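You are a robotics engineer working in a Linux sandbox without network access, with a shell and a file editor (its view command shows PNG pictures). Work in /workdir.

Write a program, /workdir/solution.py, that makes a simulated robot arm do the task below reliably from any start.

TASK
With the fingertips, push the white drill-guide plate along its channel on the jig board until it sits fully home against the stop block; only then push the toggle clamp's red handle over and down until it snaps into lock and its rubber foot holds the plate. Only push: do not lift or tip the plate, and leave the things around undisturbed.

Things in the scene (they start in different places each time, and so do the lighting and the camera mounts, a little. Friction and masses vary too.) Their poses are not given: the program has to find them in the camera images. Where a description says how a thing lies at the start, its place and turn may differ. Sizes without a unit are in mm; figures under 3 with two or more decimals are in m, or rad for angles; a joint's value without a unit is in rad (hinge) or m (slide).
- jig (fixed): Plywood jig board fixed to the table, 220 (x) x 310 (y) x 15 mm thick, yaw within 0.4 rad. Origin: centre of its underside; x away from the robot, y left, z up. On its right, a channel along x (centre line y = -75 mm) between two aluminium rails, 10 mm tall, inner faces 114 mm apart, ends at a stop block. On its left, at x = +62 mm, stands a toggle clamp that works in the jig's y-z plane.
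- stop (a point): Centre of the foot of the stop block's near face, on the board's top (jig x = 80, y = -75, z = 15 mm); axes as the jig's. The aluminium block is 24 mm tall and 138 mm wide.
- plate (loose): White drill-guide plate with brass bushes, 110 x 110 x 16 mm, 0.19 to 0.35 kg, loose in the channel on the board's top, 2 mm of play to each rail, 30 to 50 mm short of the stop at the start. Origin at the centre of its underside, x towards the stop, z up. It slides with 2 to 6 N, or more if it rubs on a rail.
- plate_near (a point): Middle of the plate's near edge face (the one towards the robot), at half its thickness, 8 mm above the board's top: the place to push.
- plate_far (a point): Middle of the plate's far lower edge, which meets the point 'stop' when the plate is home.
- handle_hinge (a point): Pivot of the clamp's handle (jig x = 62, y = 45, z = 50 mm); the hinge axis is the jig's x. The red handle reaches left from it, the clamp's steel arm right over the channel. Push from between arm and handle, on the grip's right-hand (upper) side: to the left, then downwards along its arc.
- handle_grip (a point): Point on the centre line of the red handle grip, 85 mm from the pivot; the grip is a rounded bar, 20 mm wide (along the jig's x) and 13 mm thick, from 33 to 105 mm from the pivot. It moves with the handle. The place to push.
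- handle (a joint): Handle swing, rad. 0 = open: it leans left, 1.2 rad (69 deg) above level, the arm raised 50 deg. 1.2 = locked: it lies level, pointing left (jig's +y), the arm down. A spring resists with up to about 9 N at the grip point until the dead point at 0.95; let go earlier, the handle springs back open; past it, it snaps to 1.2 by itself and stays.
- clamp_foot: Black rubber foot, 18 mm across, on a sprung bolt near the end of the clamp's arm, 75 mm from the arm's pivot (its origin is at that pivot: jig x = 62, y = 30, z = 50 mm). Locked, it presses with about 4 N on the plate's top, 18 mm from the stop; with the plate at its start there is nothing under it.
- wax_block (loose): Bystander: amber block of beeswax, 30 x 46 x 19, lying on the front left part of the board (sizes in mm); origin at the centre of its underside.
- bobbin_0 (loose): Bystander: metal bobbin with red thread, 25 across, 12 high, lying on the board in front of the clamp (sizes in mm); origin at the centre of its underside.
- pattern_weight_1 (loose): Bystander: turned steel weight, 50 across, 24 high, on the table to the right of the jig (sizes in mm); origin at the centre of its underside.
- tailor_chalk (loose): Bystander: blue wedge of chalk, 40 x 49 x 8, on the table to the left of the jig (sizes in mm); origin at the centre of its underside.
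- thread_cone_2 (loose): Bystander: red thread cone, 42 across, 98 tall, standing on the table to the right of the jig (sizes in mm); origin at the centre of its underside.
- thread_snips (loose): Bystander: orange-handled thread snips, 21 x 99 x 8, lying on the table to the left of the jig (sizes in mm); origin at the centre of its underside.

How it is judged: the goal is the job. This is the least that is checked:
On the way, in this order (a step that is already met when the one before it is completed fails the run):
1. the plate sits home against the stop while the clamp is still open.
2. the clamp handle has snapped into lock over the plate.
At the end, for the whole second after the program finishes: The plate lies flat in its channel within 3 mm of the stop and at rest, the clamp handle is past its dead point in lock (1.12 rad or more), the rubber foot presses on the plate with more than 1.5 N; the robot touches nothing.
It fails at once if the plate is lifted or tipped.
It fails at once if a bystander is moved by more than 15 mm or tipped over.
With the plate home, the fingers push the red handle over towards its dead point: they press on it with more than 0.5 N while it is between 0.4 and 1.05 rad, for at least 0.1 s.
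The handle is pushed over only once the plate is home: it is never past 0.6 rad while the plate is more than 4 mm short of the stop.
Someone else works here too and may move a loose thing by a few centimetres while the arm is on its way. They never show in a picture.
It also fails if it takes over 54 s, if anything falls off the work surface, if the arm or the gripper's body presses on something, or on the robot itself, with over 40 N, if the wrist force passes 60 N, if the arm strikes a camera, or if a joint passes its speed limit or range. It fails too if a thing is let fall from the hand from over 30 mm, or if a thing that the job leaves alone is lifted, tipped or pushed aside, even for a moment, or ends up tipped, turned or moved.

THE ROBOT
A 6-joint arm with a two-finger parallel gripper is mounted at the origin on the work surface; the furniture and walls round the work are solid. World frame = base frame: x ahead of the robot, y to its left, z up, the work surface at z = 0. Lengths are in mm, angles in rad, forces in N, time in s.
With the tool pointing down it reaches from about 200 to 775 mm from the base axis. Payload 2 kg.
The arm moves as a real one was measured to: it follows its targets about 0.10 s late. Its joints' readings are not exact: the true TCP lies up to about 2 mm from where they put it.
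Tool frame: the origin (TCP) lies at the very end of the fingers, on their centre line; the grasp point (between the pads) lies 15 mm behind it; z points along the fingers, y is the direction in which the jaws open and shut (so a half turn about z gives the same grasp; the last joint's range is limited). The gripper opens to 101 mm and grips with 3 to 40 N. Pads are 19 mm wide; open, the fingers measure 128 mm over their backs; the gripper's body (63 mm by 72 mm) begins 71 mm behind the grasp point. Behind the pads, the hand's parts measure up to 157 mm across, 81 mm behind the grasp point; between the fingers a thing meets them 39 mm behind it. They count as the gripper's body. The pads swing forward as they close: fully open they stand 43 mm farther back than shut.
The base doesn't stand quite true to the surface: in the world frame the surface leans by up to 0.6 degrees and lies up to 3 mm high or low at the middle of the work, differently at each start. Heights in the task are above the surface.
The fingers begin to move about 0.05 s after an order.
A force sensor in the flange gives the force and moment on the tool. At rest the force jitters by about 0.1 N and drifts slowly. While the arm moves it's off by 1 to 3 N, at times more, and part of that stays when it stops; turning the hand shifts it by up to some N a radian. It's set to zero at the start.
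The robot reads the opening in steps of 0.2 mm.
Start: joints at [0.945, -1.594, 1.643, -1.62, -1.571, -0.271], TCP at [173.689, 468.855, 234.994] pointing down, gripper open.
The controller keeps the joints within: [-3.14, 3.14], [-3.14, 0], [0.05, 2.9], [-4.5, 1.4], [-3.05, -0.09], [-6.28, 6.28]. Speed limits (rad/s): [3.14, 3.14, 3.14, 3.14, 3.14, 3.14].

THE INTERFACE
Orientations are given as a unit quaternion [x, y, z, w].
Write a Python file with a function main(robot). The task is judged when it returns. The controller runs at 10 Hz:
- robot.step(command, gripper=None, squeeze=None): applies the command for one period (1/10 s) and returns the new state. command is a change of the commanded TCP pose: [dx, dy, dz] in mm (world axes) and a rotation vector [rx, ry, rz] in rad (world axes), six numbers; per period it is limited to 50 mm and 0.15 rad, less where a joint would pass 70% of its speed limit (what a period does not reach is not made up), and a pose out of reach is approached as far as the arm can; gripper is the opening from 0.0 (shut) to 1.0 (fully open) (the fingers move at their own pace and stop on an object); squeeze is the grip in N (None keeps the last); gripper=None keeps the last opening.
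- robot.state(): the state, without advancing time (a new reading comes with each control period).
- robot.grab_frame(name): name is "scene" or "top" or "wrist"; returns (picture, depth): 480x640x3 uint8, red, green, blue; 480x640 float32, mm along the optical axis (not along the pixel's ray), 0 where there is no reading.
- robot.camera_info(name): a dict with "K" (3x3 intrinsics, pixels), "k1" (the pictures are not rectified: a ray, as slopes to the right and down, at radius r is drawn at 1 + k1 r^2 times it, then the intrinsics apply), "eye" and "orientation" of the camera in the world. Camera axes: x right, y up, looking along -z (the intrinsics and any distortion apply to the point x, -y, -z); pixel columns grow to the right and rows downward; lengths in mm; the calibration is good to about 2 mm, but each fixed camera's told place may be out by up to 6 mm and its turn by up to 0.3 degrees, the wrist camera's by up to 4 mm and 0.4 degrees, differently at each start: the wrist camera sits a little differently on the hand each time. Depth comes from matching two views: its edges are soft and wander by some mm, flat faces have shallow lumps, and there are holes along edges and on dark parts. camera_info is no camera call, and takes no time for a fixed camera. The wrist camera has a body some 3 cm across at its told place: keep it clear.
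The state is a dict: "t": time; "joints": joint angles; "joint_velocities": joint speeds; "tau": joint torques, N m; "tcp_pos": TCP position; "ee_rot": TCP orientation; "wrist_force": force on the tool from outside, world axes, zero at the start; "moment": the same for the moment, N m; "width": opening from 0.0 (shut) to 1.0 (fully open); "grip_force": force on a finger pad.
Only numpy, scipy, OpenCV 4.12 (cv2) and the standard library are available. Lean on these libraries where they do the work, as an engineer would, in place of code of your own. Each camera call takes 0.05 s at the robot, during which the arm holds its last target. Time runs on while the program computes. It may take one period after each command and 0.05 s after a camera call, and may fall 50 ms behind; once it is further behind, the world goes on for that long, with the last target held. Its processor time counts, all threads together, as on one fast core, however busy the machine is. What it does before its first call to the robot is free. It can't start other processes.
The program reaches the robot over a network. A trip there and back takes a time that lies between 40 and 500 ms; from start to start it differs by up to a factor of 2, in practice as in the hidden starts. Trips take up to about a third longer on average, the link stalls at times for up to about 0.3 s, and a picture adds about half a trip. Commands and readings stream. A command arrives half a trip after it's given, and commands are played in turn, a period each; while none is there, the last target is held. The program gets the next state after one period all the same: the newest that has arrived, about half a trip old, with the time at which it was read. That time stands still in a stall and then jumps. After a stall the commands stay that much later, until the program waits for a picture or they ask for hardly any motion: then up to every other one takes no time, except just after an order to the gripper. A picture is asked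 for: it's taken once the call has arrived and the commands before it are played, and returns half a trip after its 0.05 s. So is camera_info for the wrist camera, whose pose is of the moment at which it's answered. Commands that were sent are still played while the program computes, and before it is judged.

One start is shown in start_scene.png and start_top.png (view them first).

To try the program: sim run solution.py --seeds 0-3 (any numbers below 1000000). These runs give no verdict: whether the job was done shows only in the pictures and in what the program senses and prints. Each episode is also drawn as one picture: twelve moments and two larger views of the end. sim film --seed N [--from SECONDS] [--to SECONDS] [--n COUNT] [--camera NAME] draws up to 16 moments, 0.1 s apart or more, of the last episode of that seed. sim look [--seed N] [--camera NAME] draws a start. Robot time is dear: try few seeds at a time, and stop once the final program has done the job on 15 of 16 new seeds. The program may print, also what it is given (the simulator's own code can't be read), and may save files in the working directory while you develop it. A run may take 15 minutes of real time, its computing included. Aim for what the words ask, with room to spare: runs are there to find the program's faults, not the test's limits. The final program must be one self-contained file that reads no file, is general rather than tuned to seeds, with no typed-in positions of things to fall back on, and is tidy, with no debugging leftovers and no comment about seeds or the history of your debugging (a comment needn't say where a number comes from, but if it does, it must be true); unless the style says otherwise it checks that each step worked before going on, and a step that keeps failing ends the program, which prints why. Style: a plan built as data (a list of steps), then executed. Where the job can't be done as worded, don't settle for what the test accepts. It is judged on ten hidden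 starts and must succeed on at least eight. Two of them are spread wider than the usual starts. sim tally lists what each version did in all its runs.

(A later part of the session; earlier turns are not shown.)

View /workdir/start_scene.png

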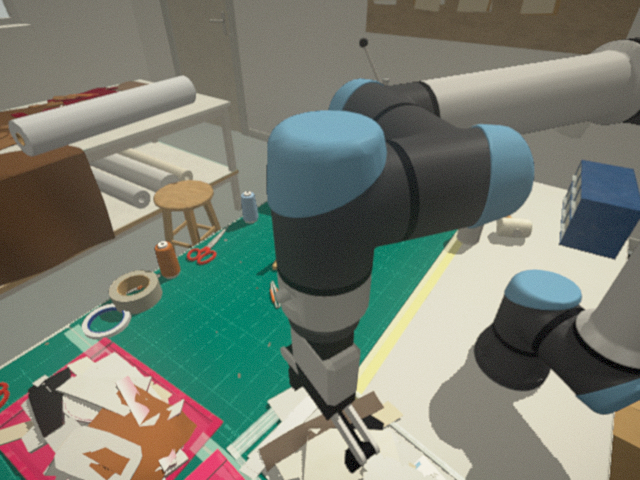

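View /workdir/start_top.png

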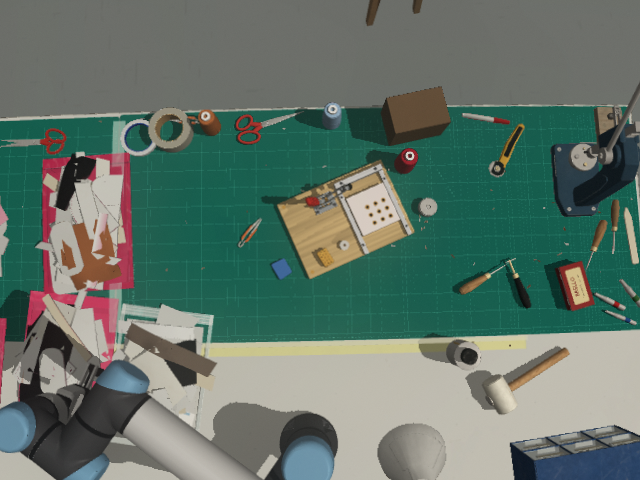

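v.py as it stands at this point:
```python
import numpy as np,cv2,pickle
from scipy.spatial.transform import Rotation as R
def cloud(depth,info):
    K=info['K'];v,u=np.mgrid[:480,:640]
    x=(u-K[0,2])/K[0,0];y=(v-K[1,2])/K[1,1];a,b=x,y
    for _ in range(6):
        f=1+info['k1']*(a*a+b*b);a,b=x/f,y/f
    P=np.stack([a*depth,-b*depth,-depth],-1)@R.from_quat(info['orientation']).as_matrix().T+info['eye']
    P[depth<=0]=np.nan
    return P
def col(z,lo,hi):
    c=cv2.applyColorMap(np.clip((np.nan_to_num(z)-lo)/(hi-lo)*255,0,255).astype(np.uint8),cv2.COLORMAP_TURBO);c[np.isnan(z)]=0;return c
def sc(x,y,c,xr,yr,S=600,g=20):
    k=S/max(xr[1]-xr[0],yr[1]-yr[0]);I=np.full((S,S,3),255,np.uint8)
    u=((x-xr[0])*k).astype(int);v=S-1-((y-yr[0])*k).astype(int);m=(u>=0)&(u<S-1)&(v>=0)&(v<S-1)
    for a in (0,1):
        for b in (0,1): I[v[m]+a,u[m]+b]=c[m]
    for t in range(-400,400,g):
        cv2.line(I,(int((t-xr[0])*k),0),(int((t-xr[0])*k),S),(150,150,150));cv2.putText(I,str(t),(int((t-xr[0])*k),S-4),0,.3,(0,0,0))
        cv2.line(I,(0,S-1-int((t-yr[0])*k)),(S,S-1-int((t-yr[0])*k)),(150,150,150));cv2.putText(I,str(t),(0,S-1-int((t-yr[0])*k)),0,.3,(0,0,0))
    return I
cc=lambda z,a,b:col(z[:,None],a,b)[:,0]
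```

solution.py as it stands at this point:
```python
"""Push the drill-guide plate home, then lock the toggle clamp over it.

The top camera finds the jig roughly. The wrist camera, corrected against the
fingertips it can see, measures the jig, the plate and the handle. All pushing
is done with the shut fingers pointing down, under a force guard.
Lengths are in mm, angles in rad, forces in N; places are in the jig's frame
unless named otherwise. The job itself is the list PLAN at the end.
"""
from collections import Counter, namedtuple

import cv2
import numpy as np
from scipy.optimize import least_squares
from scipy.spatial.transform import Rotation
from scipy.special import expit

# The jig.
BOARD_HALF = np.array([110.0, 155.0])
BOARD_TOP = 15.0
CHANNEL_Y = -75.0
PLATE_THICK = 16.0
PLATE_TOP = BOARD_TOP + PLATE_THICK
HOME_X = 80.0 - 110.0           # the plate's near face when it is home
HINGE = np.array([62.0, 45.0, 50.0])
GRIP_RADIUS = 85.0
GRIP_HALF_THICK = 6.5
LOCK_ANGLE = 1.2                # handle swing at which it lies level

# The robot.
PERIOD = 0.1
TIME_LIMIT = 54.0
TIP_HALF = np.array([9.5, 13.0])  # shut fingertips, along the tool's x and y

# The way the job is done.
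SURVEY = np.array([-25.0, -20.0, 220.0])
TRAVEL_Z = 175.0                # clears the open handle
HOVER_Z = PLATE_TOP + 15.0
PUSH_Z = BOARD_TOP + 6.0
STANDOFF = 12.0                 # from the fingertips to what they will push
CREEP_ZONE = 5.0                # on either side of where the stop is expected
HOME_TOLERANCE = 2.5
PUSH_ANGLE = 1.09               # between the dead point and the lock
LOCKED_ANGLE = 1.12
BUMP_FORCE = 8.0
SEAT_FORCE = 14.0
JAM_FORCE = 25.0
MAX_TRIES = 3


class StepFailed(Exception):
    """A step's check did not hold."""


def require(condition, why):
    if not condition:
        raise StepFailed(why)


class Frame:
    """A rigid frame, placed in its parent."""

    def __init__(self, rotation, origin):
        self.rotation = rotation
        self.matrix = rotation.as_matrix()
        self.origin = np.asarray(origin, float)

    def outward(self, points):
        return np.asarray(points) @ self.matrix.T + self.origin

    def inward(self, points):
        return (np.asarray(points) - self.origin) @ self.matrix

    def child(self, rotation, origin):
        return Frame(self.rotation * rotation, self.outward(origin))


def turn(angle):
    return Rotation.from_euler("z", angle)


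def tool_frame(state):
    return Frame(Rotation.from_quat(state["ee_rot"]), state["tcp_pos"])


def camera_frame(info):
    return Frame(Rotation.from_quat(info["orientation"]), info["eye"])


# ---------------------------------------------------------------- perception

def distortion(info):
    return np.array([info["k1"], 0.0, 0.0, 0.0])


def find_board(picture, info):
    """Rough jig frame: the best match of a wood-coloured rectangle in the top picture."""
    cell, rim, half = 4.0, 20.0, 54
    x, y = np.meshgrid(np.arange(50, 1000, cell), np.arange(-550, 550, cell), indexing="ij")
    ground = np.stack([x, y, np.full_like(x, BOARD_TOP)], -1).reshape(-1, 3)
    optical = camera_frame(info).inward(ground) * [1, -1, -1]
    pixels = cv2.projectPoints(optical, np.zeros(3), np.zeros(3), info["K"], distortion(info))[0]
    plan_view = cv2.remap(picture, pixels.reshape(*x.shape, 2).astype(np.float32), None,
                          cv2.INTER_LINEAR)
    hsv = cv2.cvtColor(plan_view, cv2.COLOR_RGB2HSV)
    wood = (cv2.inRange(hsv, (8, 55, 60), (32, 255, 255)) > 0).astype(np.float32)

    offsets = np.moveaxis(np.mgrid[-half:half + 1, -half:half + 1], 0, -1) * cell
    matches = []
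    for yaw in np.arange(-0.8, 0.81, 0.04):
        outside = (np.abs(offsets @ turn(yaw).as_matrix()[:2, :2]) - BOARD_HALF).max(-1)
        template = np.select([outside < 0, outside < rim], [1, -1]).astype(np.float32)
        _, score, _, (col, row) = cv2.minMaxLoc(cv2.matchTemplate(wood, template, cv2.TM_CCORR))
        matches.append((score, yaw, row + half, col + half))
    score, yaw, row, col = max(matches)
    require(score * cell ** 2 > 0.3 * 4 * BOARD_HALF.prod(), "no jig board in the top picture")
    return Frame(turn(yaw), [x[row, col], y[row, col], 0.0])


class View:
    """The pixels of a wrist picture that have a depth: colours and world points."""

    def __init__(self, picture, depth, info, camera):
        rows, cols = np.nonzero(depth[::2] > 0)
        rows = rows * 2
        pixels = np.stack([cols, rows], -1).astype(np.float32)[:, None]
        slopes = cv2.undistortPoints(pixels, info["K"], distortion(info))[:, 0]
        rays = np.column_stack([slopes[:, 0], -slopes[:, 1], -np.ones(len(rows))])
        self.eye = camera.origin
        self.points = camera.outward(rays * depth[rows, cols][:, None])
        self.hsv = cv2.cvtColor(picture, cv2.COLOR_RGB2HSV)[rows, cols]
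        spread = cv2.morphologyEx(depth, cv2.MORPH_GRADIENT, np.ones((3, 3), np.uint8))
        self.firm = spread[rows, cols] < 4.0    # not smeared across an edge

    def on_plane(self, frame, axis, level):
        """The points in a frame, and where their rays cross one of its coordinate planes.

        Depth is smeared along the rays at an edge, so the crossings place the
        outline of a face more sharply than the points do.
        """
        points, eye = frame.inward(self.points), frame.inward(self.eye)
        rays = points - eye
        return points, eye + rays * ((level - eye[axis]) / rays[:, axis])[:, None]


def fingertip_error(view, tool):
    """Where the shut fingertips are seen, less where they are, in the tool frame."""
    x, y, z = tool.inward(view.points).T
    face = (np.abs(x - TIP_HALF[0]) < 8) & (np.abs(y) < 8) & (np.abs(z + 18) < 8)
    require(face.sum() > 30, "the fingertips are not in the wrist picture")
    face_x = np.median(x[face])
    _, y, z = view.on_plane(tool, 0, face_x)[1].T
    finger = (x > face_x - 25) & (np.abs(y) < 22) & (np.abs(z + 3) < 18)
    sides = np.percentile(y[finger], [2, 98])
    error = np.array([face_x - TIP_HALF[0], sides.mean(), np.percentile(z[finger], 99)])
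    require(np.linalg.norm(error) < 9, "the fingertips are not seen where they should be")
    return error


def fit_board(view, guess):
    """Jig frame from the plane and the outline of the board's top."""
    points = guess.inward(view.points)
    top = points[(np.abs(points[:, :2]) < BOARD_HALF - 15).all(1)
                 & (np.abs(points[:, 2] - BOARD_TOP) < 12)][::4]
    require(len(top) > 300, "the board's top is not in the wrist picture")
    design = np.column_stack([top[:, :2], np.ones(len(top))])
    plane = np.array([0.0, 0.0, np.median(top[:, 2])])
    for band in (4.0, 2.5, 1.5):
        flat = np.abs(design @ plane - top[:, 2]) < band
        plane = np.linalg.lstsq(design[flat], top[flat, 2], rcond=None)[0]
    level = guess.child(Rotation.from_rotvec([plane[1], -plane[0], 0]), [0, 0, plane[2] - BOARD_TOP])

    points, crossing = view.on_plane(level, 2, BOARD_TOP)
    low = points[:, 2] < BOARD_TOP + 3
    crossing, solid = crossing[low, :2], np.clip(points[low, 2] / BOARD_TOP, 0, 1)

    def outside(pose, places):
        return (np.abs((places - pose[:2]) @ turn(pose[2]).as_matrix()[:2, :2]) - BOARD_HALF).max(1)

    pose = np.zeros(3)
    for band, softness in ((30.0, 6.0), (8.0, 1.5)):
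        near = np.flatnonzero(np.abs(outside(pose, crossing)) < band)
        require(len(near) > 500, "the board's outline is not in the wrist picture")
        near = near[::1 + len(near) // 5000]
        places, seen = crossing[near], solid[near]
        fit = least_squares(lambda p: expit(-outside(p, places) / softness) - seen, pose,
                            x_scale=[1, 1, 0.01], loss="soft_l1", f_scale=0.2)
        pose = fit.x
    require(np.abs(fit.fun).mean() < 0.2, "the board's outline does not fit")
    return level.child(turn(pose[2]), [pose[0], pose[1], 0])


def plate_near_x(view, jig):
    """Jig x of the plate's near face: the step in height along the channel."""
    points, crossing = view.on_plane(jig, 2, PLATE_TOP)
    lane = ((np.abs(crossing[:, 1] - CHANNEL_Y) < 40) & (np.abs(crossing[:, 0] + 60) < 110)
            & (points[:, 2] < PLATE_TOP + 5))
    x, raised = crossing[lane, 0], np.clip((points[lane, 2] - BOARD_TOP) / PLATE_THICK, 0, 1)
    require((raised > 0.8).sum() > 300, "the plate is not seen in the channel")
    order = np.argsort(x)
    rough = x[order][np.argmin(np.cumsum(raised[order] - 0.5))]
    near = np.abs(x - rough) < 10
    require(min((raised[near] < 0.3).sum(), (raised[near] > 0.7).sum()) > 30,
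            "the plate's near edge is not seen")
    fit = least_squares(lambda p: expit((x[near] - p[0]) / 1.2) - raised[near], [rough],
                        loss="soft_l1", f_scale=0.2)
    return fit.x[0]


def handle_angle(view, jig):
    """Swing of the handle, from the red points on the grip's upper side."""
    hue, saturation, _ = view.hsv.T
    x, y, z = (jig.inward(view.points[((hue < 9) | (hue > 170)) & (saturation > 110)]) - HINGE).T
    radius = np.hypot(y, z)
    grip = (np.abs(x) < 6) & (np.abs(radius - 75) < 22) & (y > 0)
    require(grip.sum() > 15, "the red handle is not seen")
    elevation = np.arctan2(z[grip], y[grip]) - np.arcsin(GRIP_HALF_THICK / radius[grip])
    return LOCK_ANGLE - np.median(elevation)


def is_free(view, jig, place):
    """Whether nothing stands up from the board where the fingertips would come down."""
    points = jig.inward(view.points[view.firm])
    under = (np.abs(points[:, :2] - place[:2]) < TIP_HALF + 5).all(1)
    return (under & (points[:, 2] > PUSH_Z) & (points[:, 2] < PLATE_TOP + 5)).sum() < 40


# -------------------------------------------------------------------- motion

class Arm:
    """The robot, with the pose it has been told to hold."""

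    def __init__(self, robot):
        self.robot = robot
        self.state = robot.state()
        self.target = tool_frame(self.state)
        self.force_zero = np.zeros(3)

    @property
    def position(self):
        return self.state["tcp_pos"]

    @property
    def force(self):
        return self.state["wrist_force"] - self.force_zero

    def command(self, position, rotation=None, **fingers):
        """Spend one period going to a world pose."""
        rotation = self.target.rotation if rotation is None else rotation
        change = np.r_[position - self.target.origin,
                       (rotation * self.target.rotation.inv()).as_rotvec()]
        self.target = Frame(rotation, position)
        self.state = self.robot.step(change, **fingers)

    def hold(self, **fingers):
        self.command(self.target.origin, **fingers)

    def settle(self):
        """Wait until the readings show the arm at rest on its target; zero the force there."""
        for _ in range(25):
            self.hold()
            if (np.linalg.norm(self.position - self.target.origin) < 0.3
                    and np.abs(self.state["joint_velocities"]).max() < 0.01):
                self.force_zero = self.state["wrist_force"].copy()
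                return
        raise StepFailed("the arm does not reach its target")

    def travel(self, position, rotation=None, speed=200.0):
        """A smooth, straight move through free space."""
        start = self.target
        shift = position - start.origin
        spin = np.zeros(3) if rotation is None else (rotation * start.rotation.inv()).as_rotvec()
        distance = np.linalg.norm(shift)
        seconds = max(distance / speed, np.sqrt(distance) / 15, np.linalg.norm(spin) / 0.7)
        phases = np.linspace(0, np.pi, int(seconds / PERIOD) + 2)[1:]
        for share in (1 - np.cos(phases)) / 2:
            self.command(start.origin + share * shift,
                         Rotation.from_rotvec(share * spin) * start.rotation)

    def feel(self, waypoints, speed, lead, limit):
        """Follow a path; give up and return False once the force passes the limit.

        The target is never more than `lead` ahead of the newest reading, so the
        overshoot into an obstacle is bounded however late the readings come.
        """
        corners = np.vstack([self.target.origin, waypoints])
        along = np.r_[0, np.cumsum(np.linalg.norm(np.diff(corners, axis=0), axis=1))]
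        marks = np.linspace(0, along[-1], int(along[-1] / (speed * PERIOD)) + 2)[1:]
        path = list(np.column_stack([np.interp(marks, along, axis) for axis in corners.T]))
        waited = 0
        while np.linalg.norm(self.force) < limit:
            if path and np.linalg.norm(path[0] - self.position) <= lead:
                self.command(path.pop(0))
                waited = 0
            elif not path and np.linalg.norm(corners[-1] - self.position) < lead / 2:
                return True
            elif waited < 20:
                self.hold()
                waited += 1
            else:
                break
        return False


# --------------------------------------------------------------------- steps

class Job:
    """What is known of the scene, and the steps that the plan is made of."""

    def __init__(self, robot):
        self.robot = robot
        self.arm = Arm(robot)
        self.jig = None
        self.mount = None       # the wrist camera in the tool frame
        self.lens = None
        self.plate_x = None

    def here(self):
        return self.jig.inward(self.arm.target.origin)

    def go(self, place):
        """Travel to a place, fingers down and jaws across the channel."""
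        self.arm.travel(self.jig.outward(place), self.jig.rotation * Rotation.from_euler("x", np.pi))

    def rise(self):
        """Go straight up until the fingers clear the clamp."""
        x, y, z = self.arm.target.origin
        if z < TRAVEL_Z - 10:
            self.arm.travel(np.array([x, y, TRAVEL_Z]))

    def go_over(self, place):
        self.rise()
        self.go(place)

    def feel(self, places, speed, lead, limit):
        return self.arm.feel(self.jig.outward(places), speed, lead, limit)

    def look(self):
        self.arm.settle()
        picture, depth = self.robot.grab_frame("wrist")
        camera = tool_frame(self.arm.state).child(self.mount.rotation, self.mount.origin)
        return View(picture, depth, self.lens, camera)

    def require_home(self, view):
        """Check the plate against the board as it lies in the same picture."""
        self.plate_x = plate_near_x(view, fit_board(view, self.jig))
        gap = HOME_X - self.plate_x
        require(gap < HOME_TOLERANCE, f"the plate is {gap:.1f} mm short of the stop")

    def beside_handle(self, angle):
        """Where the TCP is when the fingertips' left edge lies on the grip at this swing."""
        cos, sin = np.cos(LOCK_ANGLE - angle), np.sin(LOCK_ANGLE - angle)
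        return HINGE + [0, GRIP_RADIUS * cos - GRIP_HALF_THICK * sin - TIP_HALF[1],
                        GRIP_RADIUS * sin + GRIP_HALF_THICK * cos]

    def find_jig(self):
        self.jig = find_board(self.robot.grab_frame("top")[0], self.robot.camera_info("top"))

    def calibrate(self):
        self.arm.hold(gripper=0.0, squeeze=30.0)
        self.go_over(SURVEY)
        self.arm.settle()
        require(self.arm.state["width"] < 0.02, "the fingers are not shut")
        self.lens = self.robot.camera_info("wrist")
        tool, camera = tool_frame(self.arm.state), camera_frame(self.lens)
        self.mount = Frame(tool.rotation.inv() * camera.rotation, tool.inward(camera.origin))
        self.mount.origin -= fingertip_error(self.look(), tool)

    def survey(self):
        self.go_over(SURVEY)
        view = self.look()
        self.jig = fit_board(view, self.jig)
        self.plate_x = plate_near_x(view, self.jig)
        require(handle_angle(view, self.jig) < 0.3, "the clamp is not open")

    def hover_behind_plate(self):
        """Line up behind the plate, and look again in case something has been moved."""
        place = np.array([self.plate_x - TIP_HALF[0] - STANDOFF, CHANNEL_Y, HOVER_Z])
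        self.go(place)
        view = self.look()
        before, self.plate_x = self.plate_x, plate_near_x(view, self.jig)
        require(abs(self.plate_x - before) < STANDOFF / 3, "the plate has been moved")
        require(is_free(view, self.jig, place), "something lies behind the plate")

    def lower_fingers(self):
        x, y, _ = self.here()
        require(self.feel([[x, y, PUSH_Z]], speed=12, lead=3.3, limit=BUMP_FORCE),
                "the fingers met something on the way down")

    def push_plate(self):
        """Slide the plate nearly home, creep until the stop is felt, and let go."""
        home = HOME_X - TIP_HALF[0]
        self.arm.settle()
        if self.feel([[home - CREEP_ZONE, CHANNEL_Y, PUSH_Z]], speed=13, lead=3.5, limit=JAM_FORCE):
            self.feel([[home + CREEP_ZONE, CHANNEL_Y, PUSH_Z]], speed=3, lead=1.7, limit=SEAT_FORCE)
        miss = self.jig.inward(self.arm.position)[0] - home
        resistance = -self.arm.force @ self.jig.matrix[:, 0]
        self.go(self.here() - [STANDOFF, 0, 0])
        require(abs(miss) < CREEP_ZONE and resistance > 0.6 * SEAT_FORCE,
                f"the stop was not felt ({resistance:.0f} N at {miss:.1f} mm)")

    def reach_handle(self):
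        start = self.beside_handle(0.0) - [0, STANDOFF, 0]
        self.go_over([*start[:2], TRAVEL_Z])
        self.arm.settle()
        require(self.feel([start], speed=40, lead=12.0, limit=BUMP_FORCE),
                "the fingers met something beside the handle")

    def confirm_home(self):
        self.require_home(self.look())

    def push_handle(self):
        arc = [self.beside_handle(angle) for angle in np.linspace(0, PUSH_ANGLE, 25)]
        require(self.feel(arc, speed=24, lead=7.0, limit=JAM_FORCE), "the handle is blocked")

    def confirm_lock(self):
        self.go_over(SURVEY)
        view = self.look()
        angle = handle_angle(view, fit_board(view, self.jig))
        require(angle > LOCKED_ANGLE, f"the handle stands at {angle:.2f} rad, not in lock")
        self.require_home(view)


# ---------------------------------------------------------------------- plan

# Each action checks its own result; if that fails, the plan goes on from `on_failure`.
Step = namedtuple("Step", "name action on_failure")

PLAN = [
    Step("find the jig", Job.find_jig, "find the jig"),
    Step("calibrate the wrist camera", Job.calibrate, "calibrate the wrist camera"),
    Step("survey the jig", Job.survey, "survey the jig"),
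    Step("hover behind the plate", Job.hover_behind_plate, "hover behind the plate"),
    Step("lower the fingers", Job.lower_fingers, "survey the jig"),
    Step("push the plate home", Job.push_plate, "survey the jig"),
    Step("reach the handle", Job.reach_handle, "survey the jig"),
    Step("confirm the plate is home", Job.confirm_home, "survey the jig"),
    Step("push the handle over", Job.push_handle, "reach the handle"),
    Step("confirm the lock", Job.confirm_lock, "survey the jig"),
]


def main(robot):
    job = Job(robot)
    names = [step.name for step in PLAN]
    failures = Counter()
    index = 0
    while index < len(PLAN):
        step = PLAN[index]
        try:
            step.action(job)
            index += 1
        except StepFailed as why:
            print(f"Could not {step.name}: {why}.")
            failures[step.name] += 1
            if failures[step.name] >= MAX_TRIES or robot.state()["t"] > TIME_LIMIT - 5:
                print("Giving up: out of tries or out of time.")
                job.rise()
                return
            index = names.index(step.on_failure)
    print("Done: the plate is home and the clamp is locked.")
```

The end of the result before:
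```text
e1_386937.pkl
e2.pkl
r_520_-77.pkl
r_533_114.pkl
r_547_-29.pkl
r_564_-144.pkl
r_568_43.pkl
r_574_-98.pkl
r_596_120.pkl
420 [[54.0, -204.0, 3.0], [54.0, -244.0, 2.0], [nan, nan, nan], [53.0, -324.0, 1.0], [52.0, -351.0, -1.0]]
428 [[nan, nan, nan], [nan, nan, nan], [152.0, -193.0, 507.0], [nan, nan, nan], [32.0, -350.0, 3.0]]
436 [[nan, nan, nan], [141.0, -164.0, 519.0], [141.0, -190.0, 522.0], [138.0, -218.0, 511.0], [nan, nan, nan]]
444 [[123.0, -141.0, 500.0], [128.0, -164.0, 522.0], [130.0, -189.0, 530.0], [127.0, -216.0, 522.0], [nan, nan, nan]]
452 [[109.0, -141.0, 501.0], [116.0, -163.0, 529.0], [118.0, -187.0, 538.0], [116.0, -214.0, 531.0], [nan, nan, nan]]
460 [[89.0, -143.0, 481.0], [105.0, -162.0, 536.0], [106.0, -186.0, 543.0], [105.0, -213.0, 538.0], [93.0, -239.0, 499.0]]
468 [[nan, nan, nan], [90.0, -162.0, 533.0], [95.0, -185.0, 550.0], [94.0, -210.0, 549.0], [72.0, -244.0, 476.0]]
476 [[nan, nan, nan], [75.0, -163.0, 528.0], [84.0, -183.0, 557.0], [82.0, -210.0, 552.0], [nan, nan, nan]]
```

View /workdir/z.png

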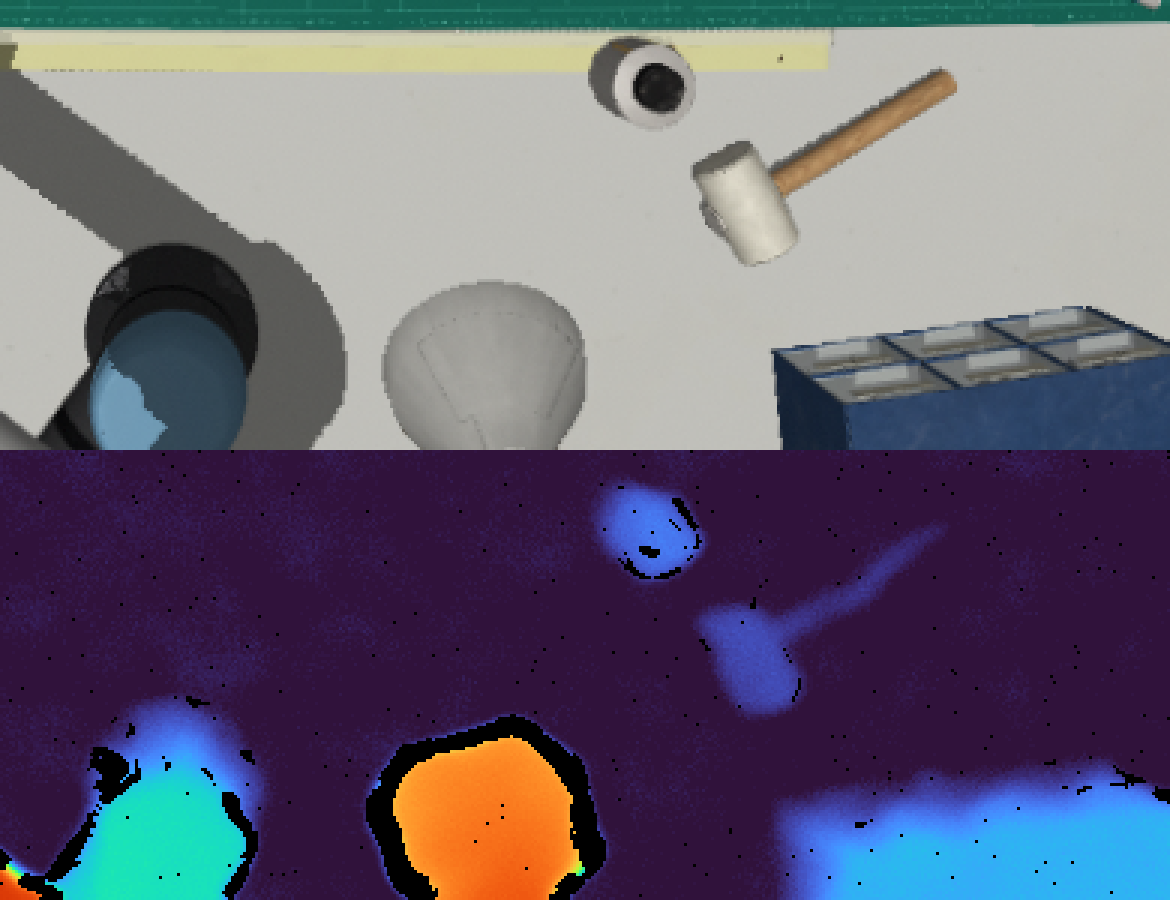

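```bash
cd /workdir; cat > k.py <<'E'
from v import *
import glob
from scipy.optimize import least_squares
def fk(q,p):
    d1,a2,a3,d4,d5,d6=p[:6]
    T=np.eye(4);T[:2,:2]=-np.eye(2);out=[]
    for qi,d,a,al in zip(q,[d1,0,0,d4,d5,d6],[0,-a2,-a3,0,0,0],[np.pi/2,0,0,np.pi/2,-np.pi/2,0]):
        c,s,ca,sa=np.cos(qi),np.sin(qi),np.cos(al),np.sin(al)
        T=T@np.array([[c,-s*ca,s*sa,a*c],[s,c*ca,-c*sa,a*s],[0,sa,ca,d],[0,0,0,1]]);out.append(T)
    return out
if __name__=='__main__':
    S=[l[2] for f in glob.glob('data/r_*') for l in pickle.load(open(f,'rb'))['log'][::8]]
    r=least_squares(lambda p:np.concatenate([fk(s['joints'],p)[-1][:3,3]-s['tcp_pos'] for s in S]+[[p[0]-162.5]]),[162.5,425,392,133,100,330]);print(r.x,abs(r.fun).max())
    print(fk(S[0]['joints'],r.x)[-1][:3,:3].T@R.from_quat(S[0]['ee_rot']).as_matrix())
    for f in sorted(glob.glob('data/r_*')):
        o=pickle.load(open(f,'rb'));print(f,o['pics'][0][:2])
    o1=pickle.load(open('data/e1_386937.pkl','rb'));(im,d),info=o1['top'];P=cloud(d,info).reshape(-1,3)
    L=P[(P[:,2]>300)&(P[:,1]<-100)&(P[:,0]<300)];print(len(L))
    for f in sorted(glob.glob('data/r_*')):
        best=[]
        for l in pickle.load(open(f,'rb'))['log']:
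            F=fk(l[2]['joints'],r.x);a,b=F[1][:3,3],F[2][:3,3];t=np.clip((L-a)@(b-a)/392.2**2,0,1);D=np.linalg.norm(L-a-t[:,None]*(b-a),axis=1);i=D.argmin()
            best.append((D[i].round(),l[0],l[2]['joints'][0].round(2),t[i].round(2),L[i].round().tolist(),a.round().tolist(),b.round().tolist()))
        print(f,*min(best))
    Q=P[P[:,2]>150]
    cv2.imwrite('z.png',np.hstack([sc(-Q[:,1],Q[:,0],cc(Q[:,2],150,700),(-800,900),(-200,1500),S=900,g=100),sc(L[:,0],L[:,2],cc(L[:,1],-260,-120),(0,300),(300,600),S=900)]))
E
python3 k.py
```

View /workdir/z.png

```text
[162.50243853 424.99889361 391.99991766 133.99887009  99.99994872
 332.99839592] 0.004055855052797597
[[ 1.33907508e-15  1.00000000e+00  1.09755426e-16]
 [-1.00000000e+00  1.25063436e-15 -3.90910166e-16]
 [-3.85950350e-16 -1.09294708e-16  1.00000000e+00]]
data/r_520_-77.pkl ('find the jig', 'top')
data/r_533_114.pkl ('find the jig', 'top')
data/r_547_-29.pkl ('find the jig', 'top')
data/r_564_-144.pkl ('find the jig', 'top')
data/r_568_43.pkl ('find the jig', 'top')
data/r_574_-98.pkl ('find the jig', 'top')
data/r_596_120.pkl ('find the jig', 'top')
2642
data/r_520_-77.pkl 49.0 reach the handle -0.58 0.52 [131.0, -143.0, 497.0] [3.0, -2.0, 587.0] [292.0, -189.0, 401.0]
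data/r_533_114.pkl 113.0 hover behind the plate -0.19 0.49 [114.0, -137.0, 490.0] [-27.0, 5.0, 587.0] [297.0, -56.0, 375.0]
data/r_547_-29.pkl 57.0 hover behind the plate -0.53 0.41 [136.0, -146.0, 499.0] [46.0, -27.0, 584.0] [335.0, -196.0, 380.0]
data/r_564_-144.pkl 24.0 hover behind the plate -0.7 0.4 [136.0, -146.0, 499.0] [51.0, -43.0, 582.0] [307.0, -260.0, 380.0]
data/r_568_43.pkl 93.0 hover behind the plate -0.33 0.42 [131.0, -143.0, 497.0] [30.0, -10.0, 586.0] [345.0, -117.0, 379.0]
data/r_574_-98.pkl 51.0 hover behind the plate -0.56 0.45 [131.0, -143.0, 497.0] [30.0, -19.0, 586.0] [314.0, -198.0, 383.0]
data/r_596_120.pkl 123.0 lower the fingers -0.14 0.31 [120.0, -138.0, 491.0] [52.0, -7.0, 584.0] [370.0, -52.0, 358.0]
```

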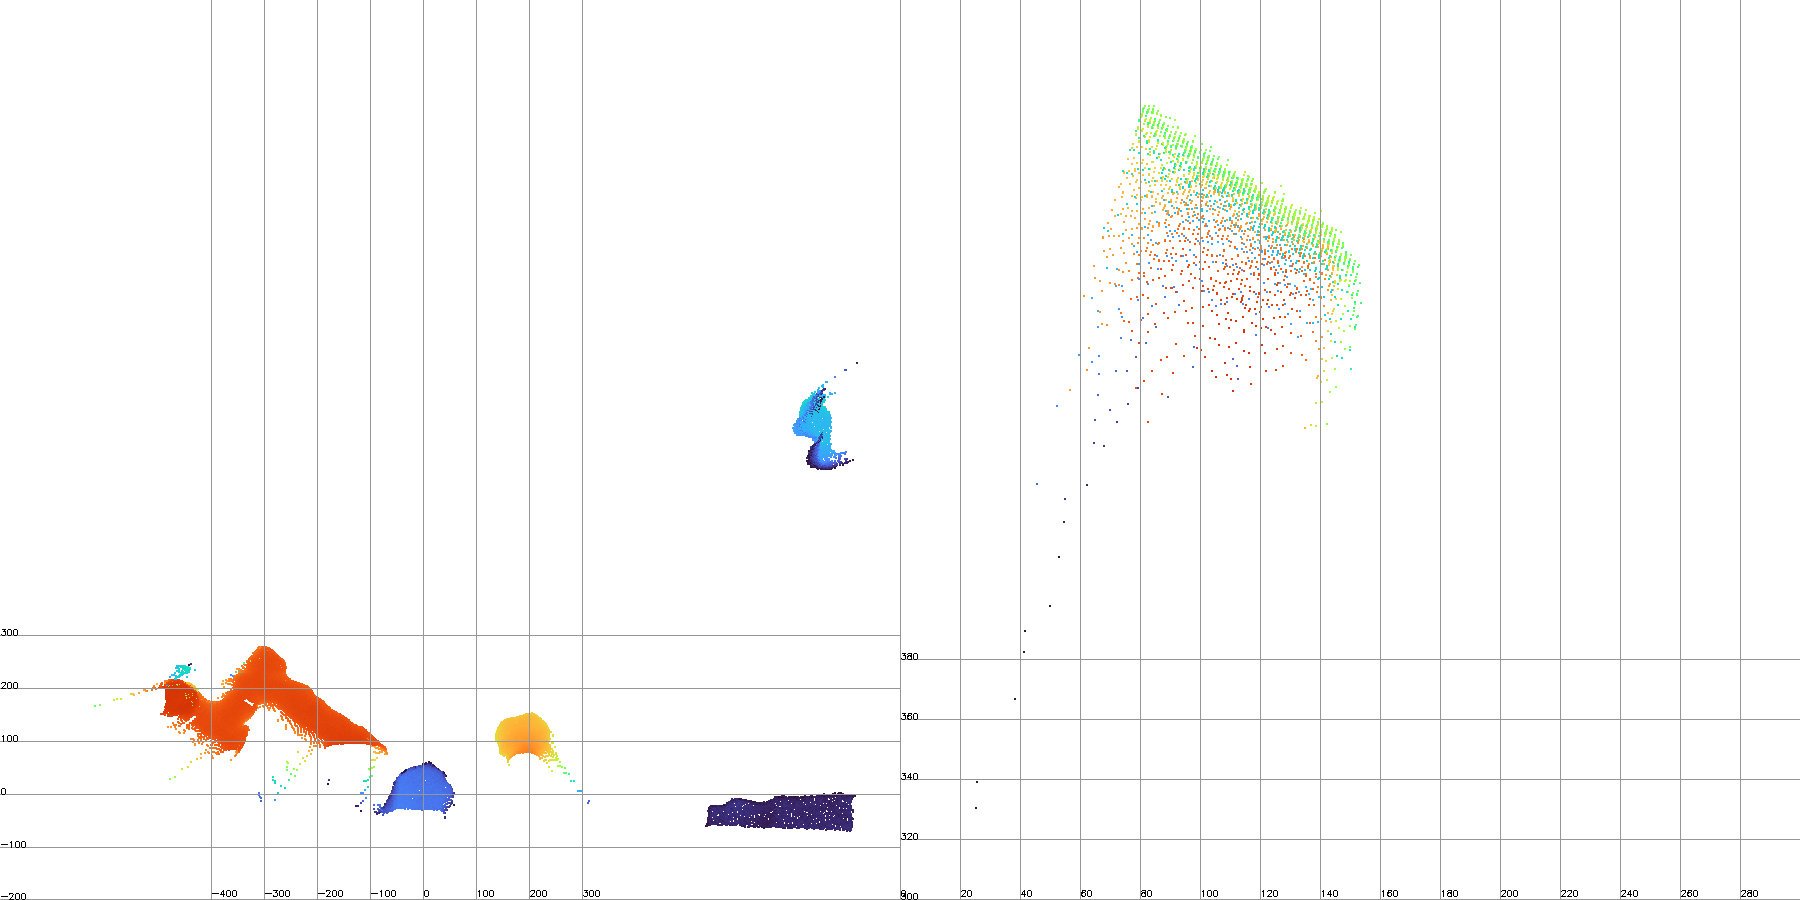

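```bash
cd /workdir; cat > k2.py <<'E'
from k import *
def ik(p,Rm):
    w=p-333*Rm[:,2];q1=np.arctan2(w[1],w[0])-np.arcsin(134/np.hypot(w[0],w[1]))
    out=np.array([np.cos(q1),np.sin(q1),0]);left=np.array([-np.sin(q1),np.cos(q1),0])
    a=np.cross(left,Rm[:,2]);a/=np.linalg.norm(a)
    b=w-134*left+100*a
    r,h=b@out,b[2]-162.5;D=np.hypot(r,h);e=np.arctan2(h,r)+np.arccos((425**2+D*D-392**2)/(2*425*D))
    return 425*np.cos(e)*out+[0,0,162.5+425*np.sin(e)],b
o=pickle.load(open('data/r_564_-144.pkl','rb'));s=o['log'][-1][2]
print(ik(s['tcp_pos'],R.from_quat(s['ee_rot']).as_matrix()))
o1=pickle.load(open('data/e1_386937.pkl','rb'));(im,d),info=o1['top'];P=cloud(d,info).reshape(-1,3)
L=P[(P[:,2]>300)&(P[:,1]<-100)&(P[:,0]<300)]
o1=pickle.load(open('data/e2.pkl','rb'));(im,d),info=o1['top'];P=cloud(d,info).reshape(-1,3)
L2=P[(P[:,2]>300)&(P[:,1]<-100)&(P[:,0]<300)]
for l in L,L2:print(np.percentile(l,[1,50,99],axis=0).round())
def cl(j,p,lean,pitch=0):
    J=R.from_euler('z',j[2]);a,b=ik(J.apply(p)+[j[0],j[1],0],(J*R.from_euler('x',np.pi-lean)*R.from_euler('y',pitch)).as_matrix())
    t=np.clip((L-a)@(b-a)/392**2,0,1);return int(np.linalg.norm(L-a-t[:,None]*(b-a),axis=1).min())
for j in [(x,y,w) for x in(480,560,620) for y in (-80,-150,-210) for w in(-.45,.45)]:
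    print(j,'surv',cl(j,[-25,-20,220],0),cl(j,[-25,20,240],0),cl(j,[-25,60,205],.4),'hand',cl(j,[62,45,131],0),cl(j,[62,116,65],0),'push',[min(cl(j,[x,-75,z],l) for x in(-110,-40) for z in (21,46)) for l in(0,.15,.3,.45,.6)])
E
python3 k2.py
```

```text
(array([ 51.18007488, -43.37806272, 582.17123276]), array([ 307.35137824, -260.49800421,  379.93574047]))
[[  66. -243.  469.]
 [ 112. -183.  526.]
 [ 151. -139.  562.]]
[[  48. -237.  453.]
 [ 107. -175.  528.]
 [ 146. -128.  562.]]
(480, -80, -0.45) surv 85 106 149 hand 97 117 push [45, 64, 82, 99, 115]
(480, -80, 0.45) surv 83 97 121 hand 106 118 push [20, 38, 61, 81, 93]
(480, -150, -0.45) surv 65 87 130 hand 77 97 push [18, 39, 58, 75, 91]
(480, -150, 0.45) surv 65 77 91 hand 84 95 push [0, 11, 34, 56, 66]
(480, -210, -0.45) surv 54 73 112 hand 62 80 push [0, 18, 37, 55, 71]
(480, -210, 0.45) surv 55 66 63 hand 66 74 push [0, 1, 9, 32, 43]
(560, -80, -0.45) surv 101 116 149 hand 107 124 push [58, 77, 94, 111, 127]
(560, -80, 0.45) surv 97 109 131 hand 118 129 push [37, 47, 59, 71, 82]
(560, -150, -0.45) surv 83 99 134 hand 89 106 push [32, 52, 71, 88, 104]
(560, -150, 0.45) surv 80 92 106 hand 99 109 push [19, 24, 35, 46, 56]
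(560, -210, -0.45) surv 69 84 119 hand 73 91 push [11, 31, 50, 68, 84]
(560, -210, 0.45) surv 66 78 83 hand 83 91 push [6, 9, 15, 24, 33]
(620, -80, -0.45) surv 106 118 151 hand 111 142 push [67, 86, 104, 121, 134]
(620, -80, 0.45) surv 101 113 138 hand 121 135 push [54, 60, 69, 79, 90]
(620, -150, -0.45) surv 89 100 132 hand 94 124 push [44, 63, 82, 99, 115]
(620, -150, 0.45) surv 84 95 116 hand 104 117 push [37, 42, 47, 56, 65]
(620, -210, -0.45) surv 74 85 118 hand 81 113 push [26, 45, 63, 80, 96]
(620, -210, 0.45) surv 68 80 97 hand 89 101 push [24, 27, 32, 37, 45]
```

```bash
cd /workdir; cat >> k2.py <<'E'
print()
for j in [(520,-100,.4),(520,-150,0),(520,-150,.4),(565,-144,.07),(560,-150,.4),(560,-210,0),(560,-210,.45),(480,-210,.45)]:
    print(j)
    for pitch in (.3,0,-.15,-.3,-.45,-.6):
        print('  ',pitch,[min(cl(j,[x,-75,z],l,pitch) for x in(-105,-40) for z in (21,46)) for l in(0,.15,.3,.45,.6,.75)])
print((R.from_euler('x',np.pi-.3)*R.from_euler('y',-.3)).as_matrix()[:,2])
E
python3 k2.py | tail -58
```

```text

(520, -100, 0.4)
   0.3 [8, 28, 45, 58, 64, 52]
   0 [23, 36, 51, 67, 78, 85]
   -0.15 [40, 50, 62, 75, 87, 97]
   -0.3 [58, 65, 75, 86, 97, 107]
   -0.45 [73, 81, 89, 98, 107, 117]
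   -0.6 [85, 93, 100, 109, 117, 126]
(520, -150, 0)
   0.3 [11, 31, 48, 60, 71, 76]
   0 [10, 29, 48, 66, 80, 93]
   -0.15 [21, 37, 54, 70, 84, 97]
   -0.3 [36, 48, 62, 76, 90, 103]
   -0.45 [48, 60, 72, 84, 96, 108]
   -0.6 [58, 68, 79, 90, 100, 111]
(520, -150, 0.4)
   0.3 [0, 10, 25, 39, 45, 34]
   0 [8, 19, 33, 48, 58, 64]
   -0.15 [27, 34, 45, 57, 68, 78]
   -0.3 [45, 51, 59, 69, 80, 90]
   -0.45 [60, 67, 74, 82, 91, 100]
   -0.6 [71, 79, 86, 94, 101, 110]
(565, -144, 0.07)
   0.3 [11, 29, 45, 60, 67, 74]
   0 [21, 37, 53, 68, 83, 96]
   -0.15 [37, 48, 62, 77, 90, 104]
   -0.3 [51, 62, 74, 86, 99, 111]
   -0.45 [61, 72, 84, 95, 106, 116]
   -0.6 [72, 80, 89, 100, 110, 122]
(560, -150, 0.4)
   0.3 [0, 1, 21, 36, 40, 31]
   0 [20, 26, 38, 50, 60, 70]
   -0.15 [38, 45, 53, 63, 74, 84]
   -0.3 [54, 61, 69, 77, 87, 97]
   -0.45 [67, 75, 83, 90, 99, 108]
   -0.6 [82, 85, 93, 101, 109, 117]
(560, -210, 0)
   0.3 [0, 9, 24, 39, 47, 52]
   0 [2, 16, 32, 48, 62, 76]
   -0.15 [19, 30, 42, 57, 70, 84]
   -0.3 [33, 43, 55, 67, 79, 91]
   -0.45 [43, 53, 64, 75, 86, 97]
   -0.6 [57, 63, 71, 81, 92, 104]
(560, -210, 0.45)
   0.3 [0, 0, 0, 9, 12, 2]
   0 [8, 11, 16, 26, 34, 41]
   -0.15 [26, 29, 34, 41, 50, 59]
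   -0.3 [41, 46, 52, 58, 65, 74]
   -0.45 [53, 60, 66, 73, 80, 89]
   -0.6 [74, 73, 77, 84, 92, 100]
(480, -210, 0.45)
   0.3 [0, 1, 14, 27, 32, 14]
   0 [0, 0, 8, 31, 42, 33]
   -0.15 [1, 6, 17, 30, 40, 44]
   -0.3 [20, 23, 31, 41, 50, 58]
   -0.45 [37, 41, 46, 54, 62, 70]
   -0.6 [51, 56, 61, 66, 73, 81]
[-0.29552021 -0.28232124 -0.91266781]
```

```bash
cd /workdir; python3 - <<'E'
s=open('solution.py').read()
def rep(a,b):
    global s
    assert s.count(a)==1,a
    s=s.replace(a,b)
rep('''The top camera finds the jig roughly. The wrist camera, corrected against the
fingertips it can see, measures the jig, the plate and the handle. All pushing
is done with the shut fingers pointing down, under a force guard.
''','''The top camera finds the jig roughly, and whatever hangs in the forearm's way.
The wrist camera, corrected against the fingertips it can see, measures the jig,
the plate and the handle. All pushing is done with the shut fingers, under a
force guard; the hand leans if the forearm needs the room.
''')
rep('''along the tool's x and y
''','''along the tool's x and y
SHOULDER_Z, UPPER_ARM, FOREARM = 162.5, 425.0, 392.0
WRIST_SIDEWAYS, WRIST_LINK, WRIST_TO_TCP = 134.0, 100.0, 333.0
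DOWN = Rotation.from_euler("x", np.pi)  # fingers down, wrist camera ahead of them
''')
rep('''SURVEY = np.array([-25.0, -20.0, 220.0])''','''SURVEY = np.array([-25.0, 10.0, 225.0])''')
rep('''HOVER_Z = PLATE_TOP + 15.0
PUSH_Z = BOARD_TOP + 6.0
''','''HOVER_Z = PLATE_TOP + 15.0      # this and the next: the fingers' lowest corner
PUSH_Z = BOARD_TOP + 6.0
LEANS = [(0.0, 0.0), (0.15, 0.1), (0.3, 0.2), (0.45, 0.3), (0.6, 0.3)]  # left, forward
AMPLE_ROOM, LEAST_ROOM = 80.0, 42.0  # from the forearm's axis to an obstacle
''')
rep('''    """The pixels of a wrist picture that''','''    """The pixels of a picture that''')
rep('''        self.firm = spread[rows, cols] < 4.0    # not smeared across an edge''',
'''        self.firm = spread[rows, cols] < 0.02 * depth[rows, cols]  # not smeared across an edge''')
rep('''(np.abs(points[:, :2] - place[:2]) < TIP_HALF + 5).all(1)''','''(np.abs(points[:, :2] - place[:2]) < TIP_HALF.max() + 5).all(1)''')
rep('''# -------------------------------------------------------------------- motion
''','''def overhangs(view, tool):
    """World points high enough to meet the forearm, right of the base and not on the arm."""
    points = view.points[view.firm]
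    points = points[(points[:, 2] > 280) & (points[:, 1] < 0)]
    return points[cdist(points, forearm_axis(tool)).min(1) > 100]


# -------------------------------------------------------------------- motion

def forearm_axis(tool):
    """World points from the elbow to the wrist, for a tool pose."""
    along = tool.matrix[:, 2]
    centre = tool.origin - WRIST_TO_TCP * along
    base = turn(np.arctan2(centre[1], centre[0]) - np.arcsin(WRIST_SIDEWAYS / np.hypot(*centre[:2])))
    out, left, up = base.as_matrix().T
    link = np.cross(left, along)
    wrist = centre - WRIST_SIDEWAYS * left + WRIST_LINK * link / np.linalg.norm(link)
    reach, height = wrist @ out, wrist[2] - SHOULDER_Z
    span = np.hypot(reach, height)
    bend = np.arccos(min(1.0, (UPPER_ARM ** 2 + span ** 2 - FOREARM ** 2) / (2 * UPPER_ARM * span)))
    lift = np.arctan2(height, reach) + bend
    elbow = UPPER_ARM * np.cos(lift) * out + (SHOULDER_Z + UPPER_ARM * np.sin(lift)) * up
    return np.linspace(elbow, wrist, 30)


def forearm_room(tool, obstacles):
    """Distance from the forearm's axis to the obstacles, taken as solid below their tops."""
    apart = forearm_axis(tool)[:, None] - obstacles
    apart[..., 2] = np.maximum(apart[..., 2], 0)
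    return np.linalg.norm(apart, axis=2).min(initial=np.inf)


class Stance:
    """How the hand is held for the plate: leaning, the camera on the side away from the clamp."""

    def __init__(self, left, forward):
        self.rotation = Rotation.from_euler("zxy", [-np.pi / 2, -left, forward]) * DOWN
        self.drop = np.abs(self.rotation.as_matrix()[2, :2]) @ TIP_HALF
        below_edge = PLATE_TOP - PUSH_Z - self.drop
        self.reach = (TIP_HALF[1] + below_edge * np.sin(forward)) / np.cos(forward)

    def place(self, face_x, height):
        """Where the TCP is when the fingers would meet the plate at face_x."""
        return np.array([face_x - self.reach, CHANNEL_Y, height + self.drop])

''')
rep("from scipy.spatial.transform import Rotation\n","from scipy.spatial.distance import cdist\nfrom scipy.spatial.transform import Rotation\n")
rep('''        self.lens = None
''','''        self.lens = None
        self.obstacles = None
        self.stance = None
''')
rep('''    def go(self, place):
        """Travel to a place, fingers down and jaws across the channel."""
        self.arm.travel(self.jig.outward(place), self.jig.rotation * Rotation.from_euler("x", np.pi))
''','''    def room(self, place, rotation):
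        return forearm_room(self.jig.child(rotation, place), self.obstacles)

    def go(self, place, rotation=DOWN):
        require(self.room(place, rotation) > LEAST_ROOM, "there is no room for the forearm")
        self.arm.travel(self.jig.outward(place), self.jig.rotation * rotation)
''')
rep('''    def go_over(self, place):
        self.rise()
        self.go(place)
''','''    def go_over(self, place, rotation=DOWN):
        self.rise()
        self.go(place, rotation)
''')
rep('''        self.jig = find_board(self.robot.grab_frame("top")[0], self.robot.camera_info("top"))
''','''        picture, depth = self.robot.grab_frame("top")
        info = self.robot.camera_info("top")
        self.jig = find_board(picture, info)
        self.obstacles = overhangs(View(picture, depth, info, camera_frame(info)), self.arm.target)
''')
a=s.index("    def hover_behind_plate");b=s.index("    def reach_handle")
s=s[:a]+'''    def take_stance(self):
        """Lean the hand no more than the forearm needs, above the start of the push."""
        start = self.plate_x - STANDOFF
        stances = [Stance(*lean) for lean in LEANS]
        rooms = [min(self.room(stance.place(x, z), stance.rotation)
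                     for x in (start, HOME_X) for z in np.linspace(PUSH_Z, TRAVEL_Z, 4))
                 for stance in stances]
        require(max(rooms) > LEAST_ROOM, "no lean leaves room for the forearm")
        self.stance = stances[np.argmax(np.minimum(rooms, AMPLE_ROOM))]
        self.go_over(self.stance.place(start, TRAVEL_Z), self.stance.rotation)

    def hover_behind_plate(self):
        """Line up behind the plate, and look again in case something has been moved."""
        place = self.stance.place(self.plate_x - STANDOFF, HOVER_Z)
        self.go(place, self.stance.rotation)
        view = self.look()
        before, self.plate_x = self.plate_x, plate_near_x(view, self.jig)
        require(abs(self.plate_x - before) < STANDOFF / 2, "the plate has been moved")
        require(is_free(view, self.jig, place), "something lies behind the plate")

    def lower_fingers(self):
        place = self.here() - [0, 0, HOVER_Z - PUSH_Z]
        require(self.feel([place], speed=12, lead=3.3, limit=BUMP_FORCE),
                "the fingers met something on the way down")

    def push_plate(self):
        """Slide the plate nearly home, creep until the stop is felt, and let go."""
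        short, home, beyond = (self.stance.place(HOME_X + dx, PUSH_Z)
                               for dx in (-CREEP_ZONE, 0, CREEP_ZONE))
        self.arm.settle()
        if self.feel([short], speed=13, lead=3.5, limit=JAM_FORCE):
            self.feel([beyond], speed=3, lead=1.7, limit=SEAT_FORCE)
        miss = self.jig.inward(self.arm.position)[0] - home[0]
        resistance = -self.arm.force @ self.jig.matrix[:, 0]
        self.arm.travel(self.jig.outward(self.here() - [STANDOFF, 0, 0]))
        require(abs(miss) < CREEP_ZONE and resistance > 0.6 * SEAT_FORCE,
                f"the stop was not felt ({resistance:.0f} N at {miss:.1f} mm)")

'''+s[b:]
rep('''    Step("hover behind''','''    Step("take a stance", Job.take_stance, "survey the jig"),
    Step("hover behind''')
open('solution.py','w').write(s)
E
cat > k3.py <<'E'
from solution import *
import pickle,time
from scipy.spatial.transform import Slerp
o=pickle.load(open('data/e1_386937.pkl','rb'));(im,d),info=o['top'];T0=tool_frame(o['s'])
ob=overhangs(View(im,d,info,camera_frame(info)),T0);print(len(ob),ob[ob[:,1]>-400].min(0),ob[ob[:,1]>-400].max(0))
import glob
for f in glob.glob('data/r_*'):
    o=pickle.load(open(f,'rb'));print(f,(o['pics'][0][2][1][400:,350:480]<1150).sum())
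for l in LEANS:
    s=Stance(*l);print(l,s.rotation.as_matrix().round(2).T.tolist(),s.drop,s.reach, s.rotation.apply([94,-12,-173]).round())
for j in [(x,y,w) for x in(480,520,560,620) for y in (0,-100,-150,-210) for w in(-.45,0,.45)]:
    J=Frame(turn(j[2]),[j[0],j[1],0]);rm=lambda p,r:forearm_room(J.child(r,p),ob)
    S=[Stance(*l) for l in LEANS];t=time.time()
    rooms=[min(rm(s.place(x,z),s.rotation) for x in(-92,-30) for z in np.linspace(21,175,4)) for s in S];t=time.time()-t
    i=np.argmax(np.minimum(rooms,80));s=S[i]
    def seg(p,r,q,u):
        sl=Slerp([0,1],Rotation.concatenate([r,u]));return int(min(rm(p+(q-p)*k,sl(k)) for k in np.linspace(0,1,9)))
    print(j,np.array(rooms).astype(int),i,'in',seg(SURVEY,DOWN,s.place(-92,175),s.rotation),'out',seg(s.place(-42,175),s.rotation,np.array([62,45,175]),DOWN),'surv',int(rm(SURVEY,DOWN)),'h',int(rm([62,45,131],DOWN)),int(rm([62,116,65],DOWN)),round(t,3))
E
python3 k3.py
```

```text
1499 [  67.90960767 -232.90438366  490.73240919] [ 152.87272592 -136.50734209  564.79808863]
data/r_568_43.pkl 4332
data/r_533_114.pkl 4058
data/r_547_-29.pkl 4408
data/r_596_120.pkl 4139
data/r_520_-77.pkl 4357
data/r_574_-98.pkl 3700
data/r_564_-144.pkl 4361
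(0.0, 0.0) [[0.0, -1.0, 0.0], [-1.0, -0.0, 0.0], [-0.0, -0.0, -1.0]] 1.592040838891559e-15 13.0 [ 12. -94. 173.]
(0.15, 0.1) [[0.01, -0.99, 0.15], [-1.0, -0.0, 0.1], [-0.1, -0.15, -0.98]] 2.710404276903474 13.796671135718313 [ 30. -67. 183.]
(0.3, 0.2) [[0.06, -0.96, 0.29], [-0.98, -0.0, 0.2], [-0.19, -0.3, -0.94]] 5.334181337778197 14.210213250931513 [ 50. -39. 187.]
(0.45, 0.3) [[0.13, -0.9, 0.42], [-0.96, 0.0, 0.3], [-0.27, -0.43, -0.86]] 7.789377925957853 14.291596361683558 [ 70.  -9. 184.]
(0.6, 0.3) [[0.17, -0.83, 0.54], [-0.96, 0.0, 0.3], [-0.24, -0.56, -0.79]] 8.966286488969327 13.927535880668138 [ 69.  20. 184.]
(480, 0, -0.45) [ 72  92 109 126 140] 1 in 100 out 101 surv 124 h 120 139 0.099
(480, 0, 0) [ 53  82 103 121 134] 1 in 85 out 97 surv 120 h 128 146 0.094
(480, 0, 0.45) [ 48  73  95 114 124] 2 in 99 out 114 surv 115 h 132 144 0.089
(480, -100, -0.45) [ 25  54  76  93 109] 3 in 92 out 97 surv 92 h 91 111 0.089
(480, -100, 0) [ 12  41  67  88 101] 3 in 84 out 102 surv 87 h 98 116 0.091
(480, -100, 0.45) [13 35 58 79 88] 4 in 65 out 95 surv 84 h 100 112 0.093
(480, -150, -0.45) [ 4 34 57 76 92] 4 in 78 out 83 surv 78 h 77 97 0.091
(480, -150, 0) [ 0 22 48 70 85] 4 in 66 out 88 surv 73 h 83 100 0.093
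(480, -150, 0.45) [ 0 18 39 59 68] 4 in 45 out 76 surv 70 h 84 95 0.09
(480, -210, -0.45) [ 0 12 36 56 72] 4 in 63 out 69 surv 64 h 62 80 0.107
(480, -210, 0) [ 0  3 27 49 63] 4 in 46 out 69 surv 60 h 67 82 0.089
(480, -210, 0.45) [ 0  0 18 37 44] 4 in 22 out 54 surv 58 h 66 75 0.09
(520, 0, -0.45) [ 79  97 115 130 143] 1 in 108 out 109 surv 129 h 125 141 0.09
(520, 0, 0) [ 63  87 107 126 139] 1 in 95 out 105 surv 125 h 132 149 0.09
(520, 0, 0.45) [ 58  80 100 117 126] 1 in 87 out 104 surv 121 h 136 148 0.09
(520, -100, -0.45) [ 38  63  82 100 116] 2 in 93 out 96 surv 100 h 98 116 0.09
(520, -100, 0) [ 25  51  74  94 107] 3 in 94 out 109 surv 96 h 105 121 0.089
(520, -100, 0.45) [24 45 66 84 93] 3 in 79 out 103 surv 92 h 107 118 0.088
(520, -150, -0.45) [ 19  44  65  84 100] 3 in 86 out 89 surv 86 h 85 103 0.089
(520, -150, 0) [ 8 34 57 77 90] 4 in 78 out 95 surv 83 h 91 107 0.089
(520, -150, 0.45) [10 29 49 67 76] 4 in 57 out 85 surv 79 h 93 102 0.089
(520, -210, -0.45) [ 0 24 46 65 81] 4 in 72 out 74 surv 72 h 69 87 0.091
(520, -210, 0) [ 0 14 37 57 70] 4 in 59 out 79 surv 69 h 75 90 0.088
(520, -210, 0.45) [ 0 11 29 47 54] 4 in 37 out 65 surv 66 h 76 83 0.087
(560, 0, -0.45) [ 86 104 121 133 144] 0 in 92 out 95 surv 133 h 127 146 0.088
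(560, 0, 0) [ 71  93 114 132 144] 1 in 103 out 112 surv 129 h 134 151 0.087
(560, 0, 0.45) [ 65  86 106 123 131] 1 in 96 out 111 surv 126 h 139 152 0.087
(560, -100, -0.45) [ 49  70  89 107 119] 2 in 101 out 102 surv 105 h 102 119 0.087
(560, -100, 0) [ 36  59  81 101 113] 2 in 91 out 100 surv 102 h 109 126 0.087
(560, -100, 0.45) [34 54 73 91 99] 3 in 89 out 110 surv 99 h 113 124 0.087
(560, -150, -0.45) [ 31  54  73  92 106] 3 in 93 out 91 surv 93 h 89 106 0.088
(560, -150, 0) [20 43 65 85 97] 3 in 87 out 99 surv 90 h 96 112 0.088
(560, -150, 0.45) [22 39 57 75 82] 4 in 69 out 94 surv 86 h 99 109 0.088
(560, -210, -0.45) [11 34 55 75 89] 4 in 78 out 76 surv 78 h 73 91 0.087
(560, -210, 0) [ 4 25 47 67 78] 4 in 71 out 84 surv 75 h 81 96 0.087
(560, -210, 0.45) [ 9 24 39 56 62] 4 in 50 out 76 surv 72 h 83 91 0.088
(620, 0, -0.45) [ 95 113 126 139 151] 0 in 105 out 106 surv 134 h 131 167 0.088
(620, 0, 0) [ 81 103 123 138 149] 0 in 92 out 101 surv 132 h 137 162 0.089
(620, 0, 0.45) [ 78  97 116 131 139] 1 in 106 out 117 surv 129 h 140 155 0.088
(620, -100, -0.45) [ 62  82 100 112 126] 1 in 95 out 95 surv 109 h 106 137 0.088
(620, -100, 0) [ 50  72  93 111 122] 2 in 101 out 106 surv 107 h 112 132 0.089
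(620, -100, 0.45) [ 51  68  86 102 109] 2 in 93 out 105 surv 104 h 116 130 0.089
(620, -150, -0.45) [ 45  67  86 100 114] 2 in 96 out 93 surv 97 h 94 125 0.089
(620, -150, 0) [ 36  58  79  97 108] 3 in 94 out 99 surv 94 h 99 119 0.089
(620, -150, 0.45) [39 55 71 87 93] 3 in 86 out 104 surv 91 h 104 117 0.087
(620, -210, -0.45) [28 51 70 85 98] 3 in 82 out 80 surv 82 h 81 113 0.088
(620, -210, 0) [22 43 63 80 91] 3 in 79 out 84 surv 79 h 85 103 0.087
(620, -210, 0.45) [27 41 56 70 75] 4 in 68 out 88 surv 76 h 89 101 0.087
```

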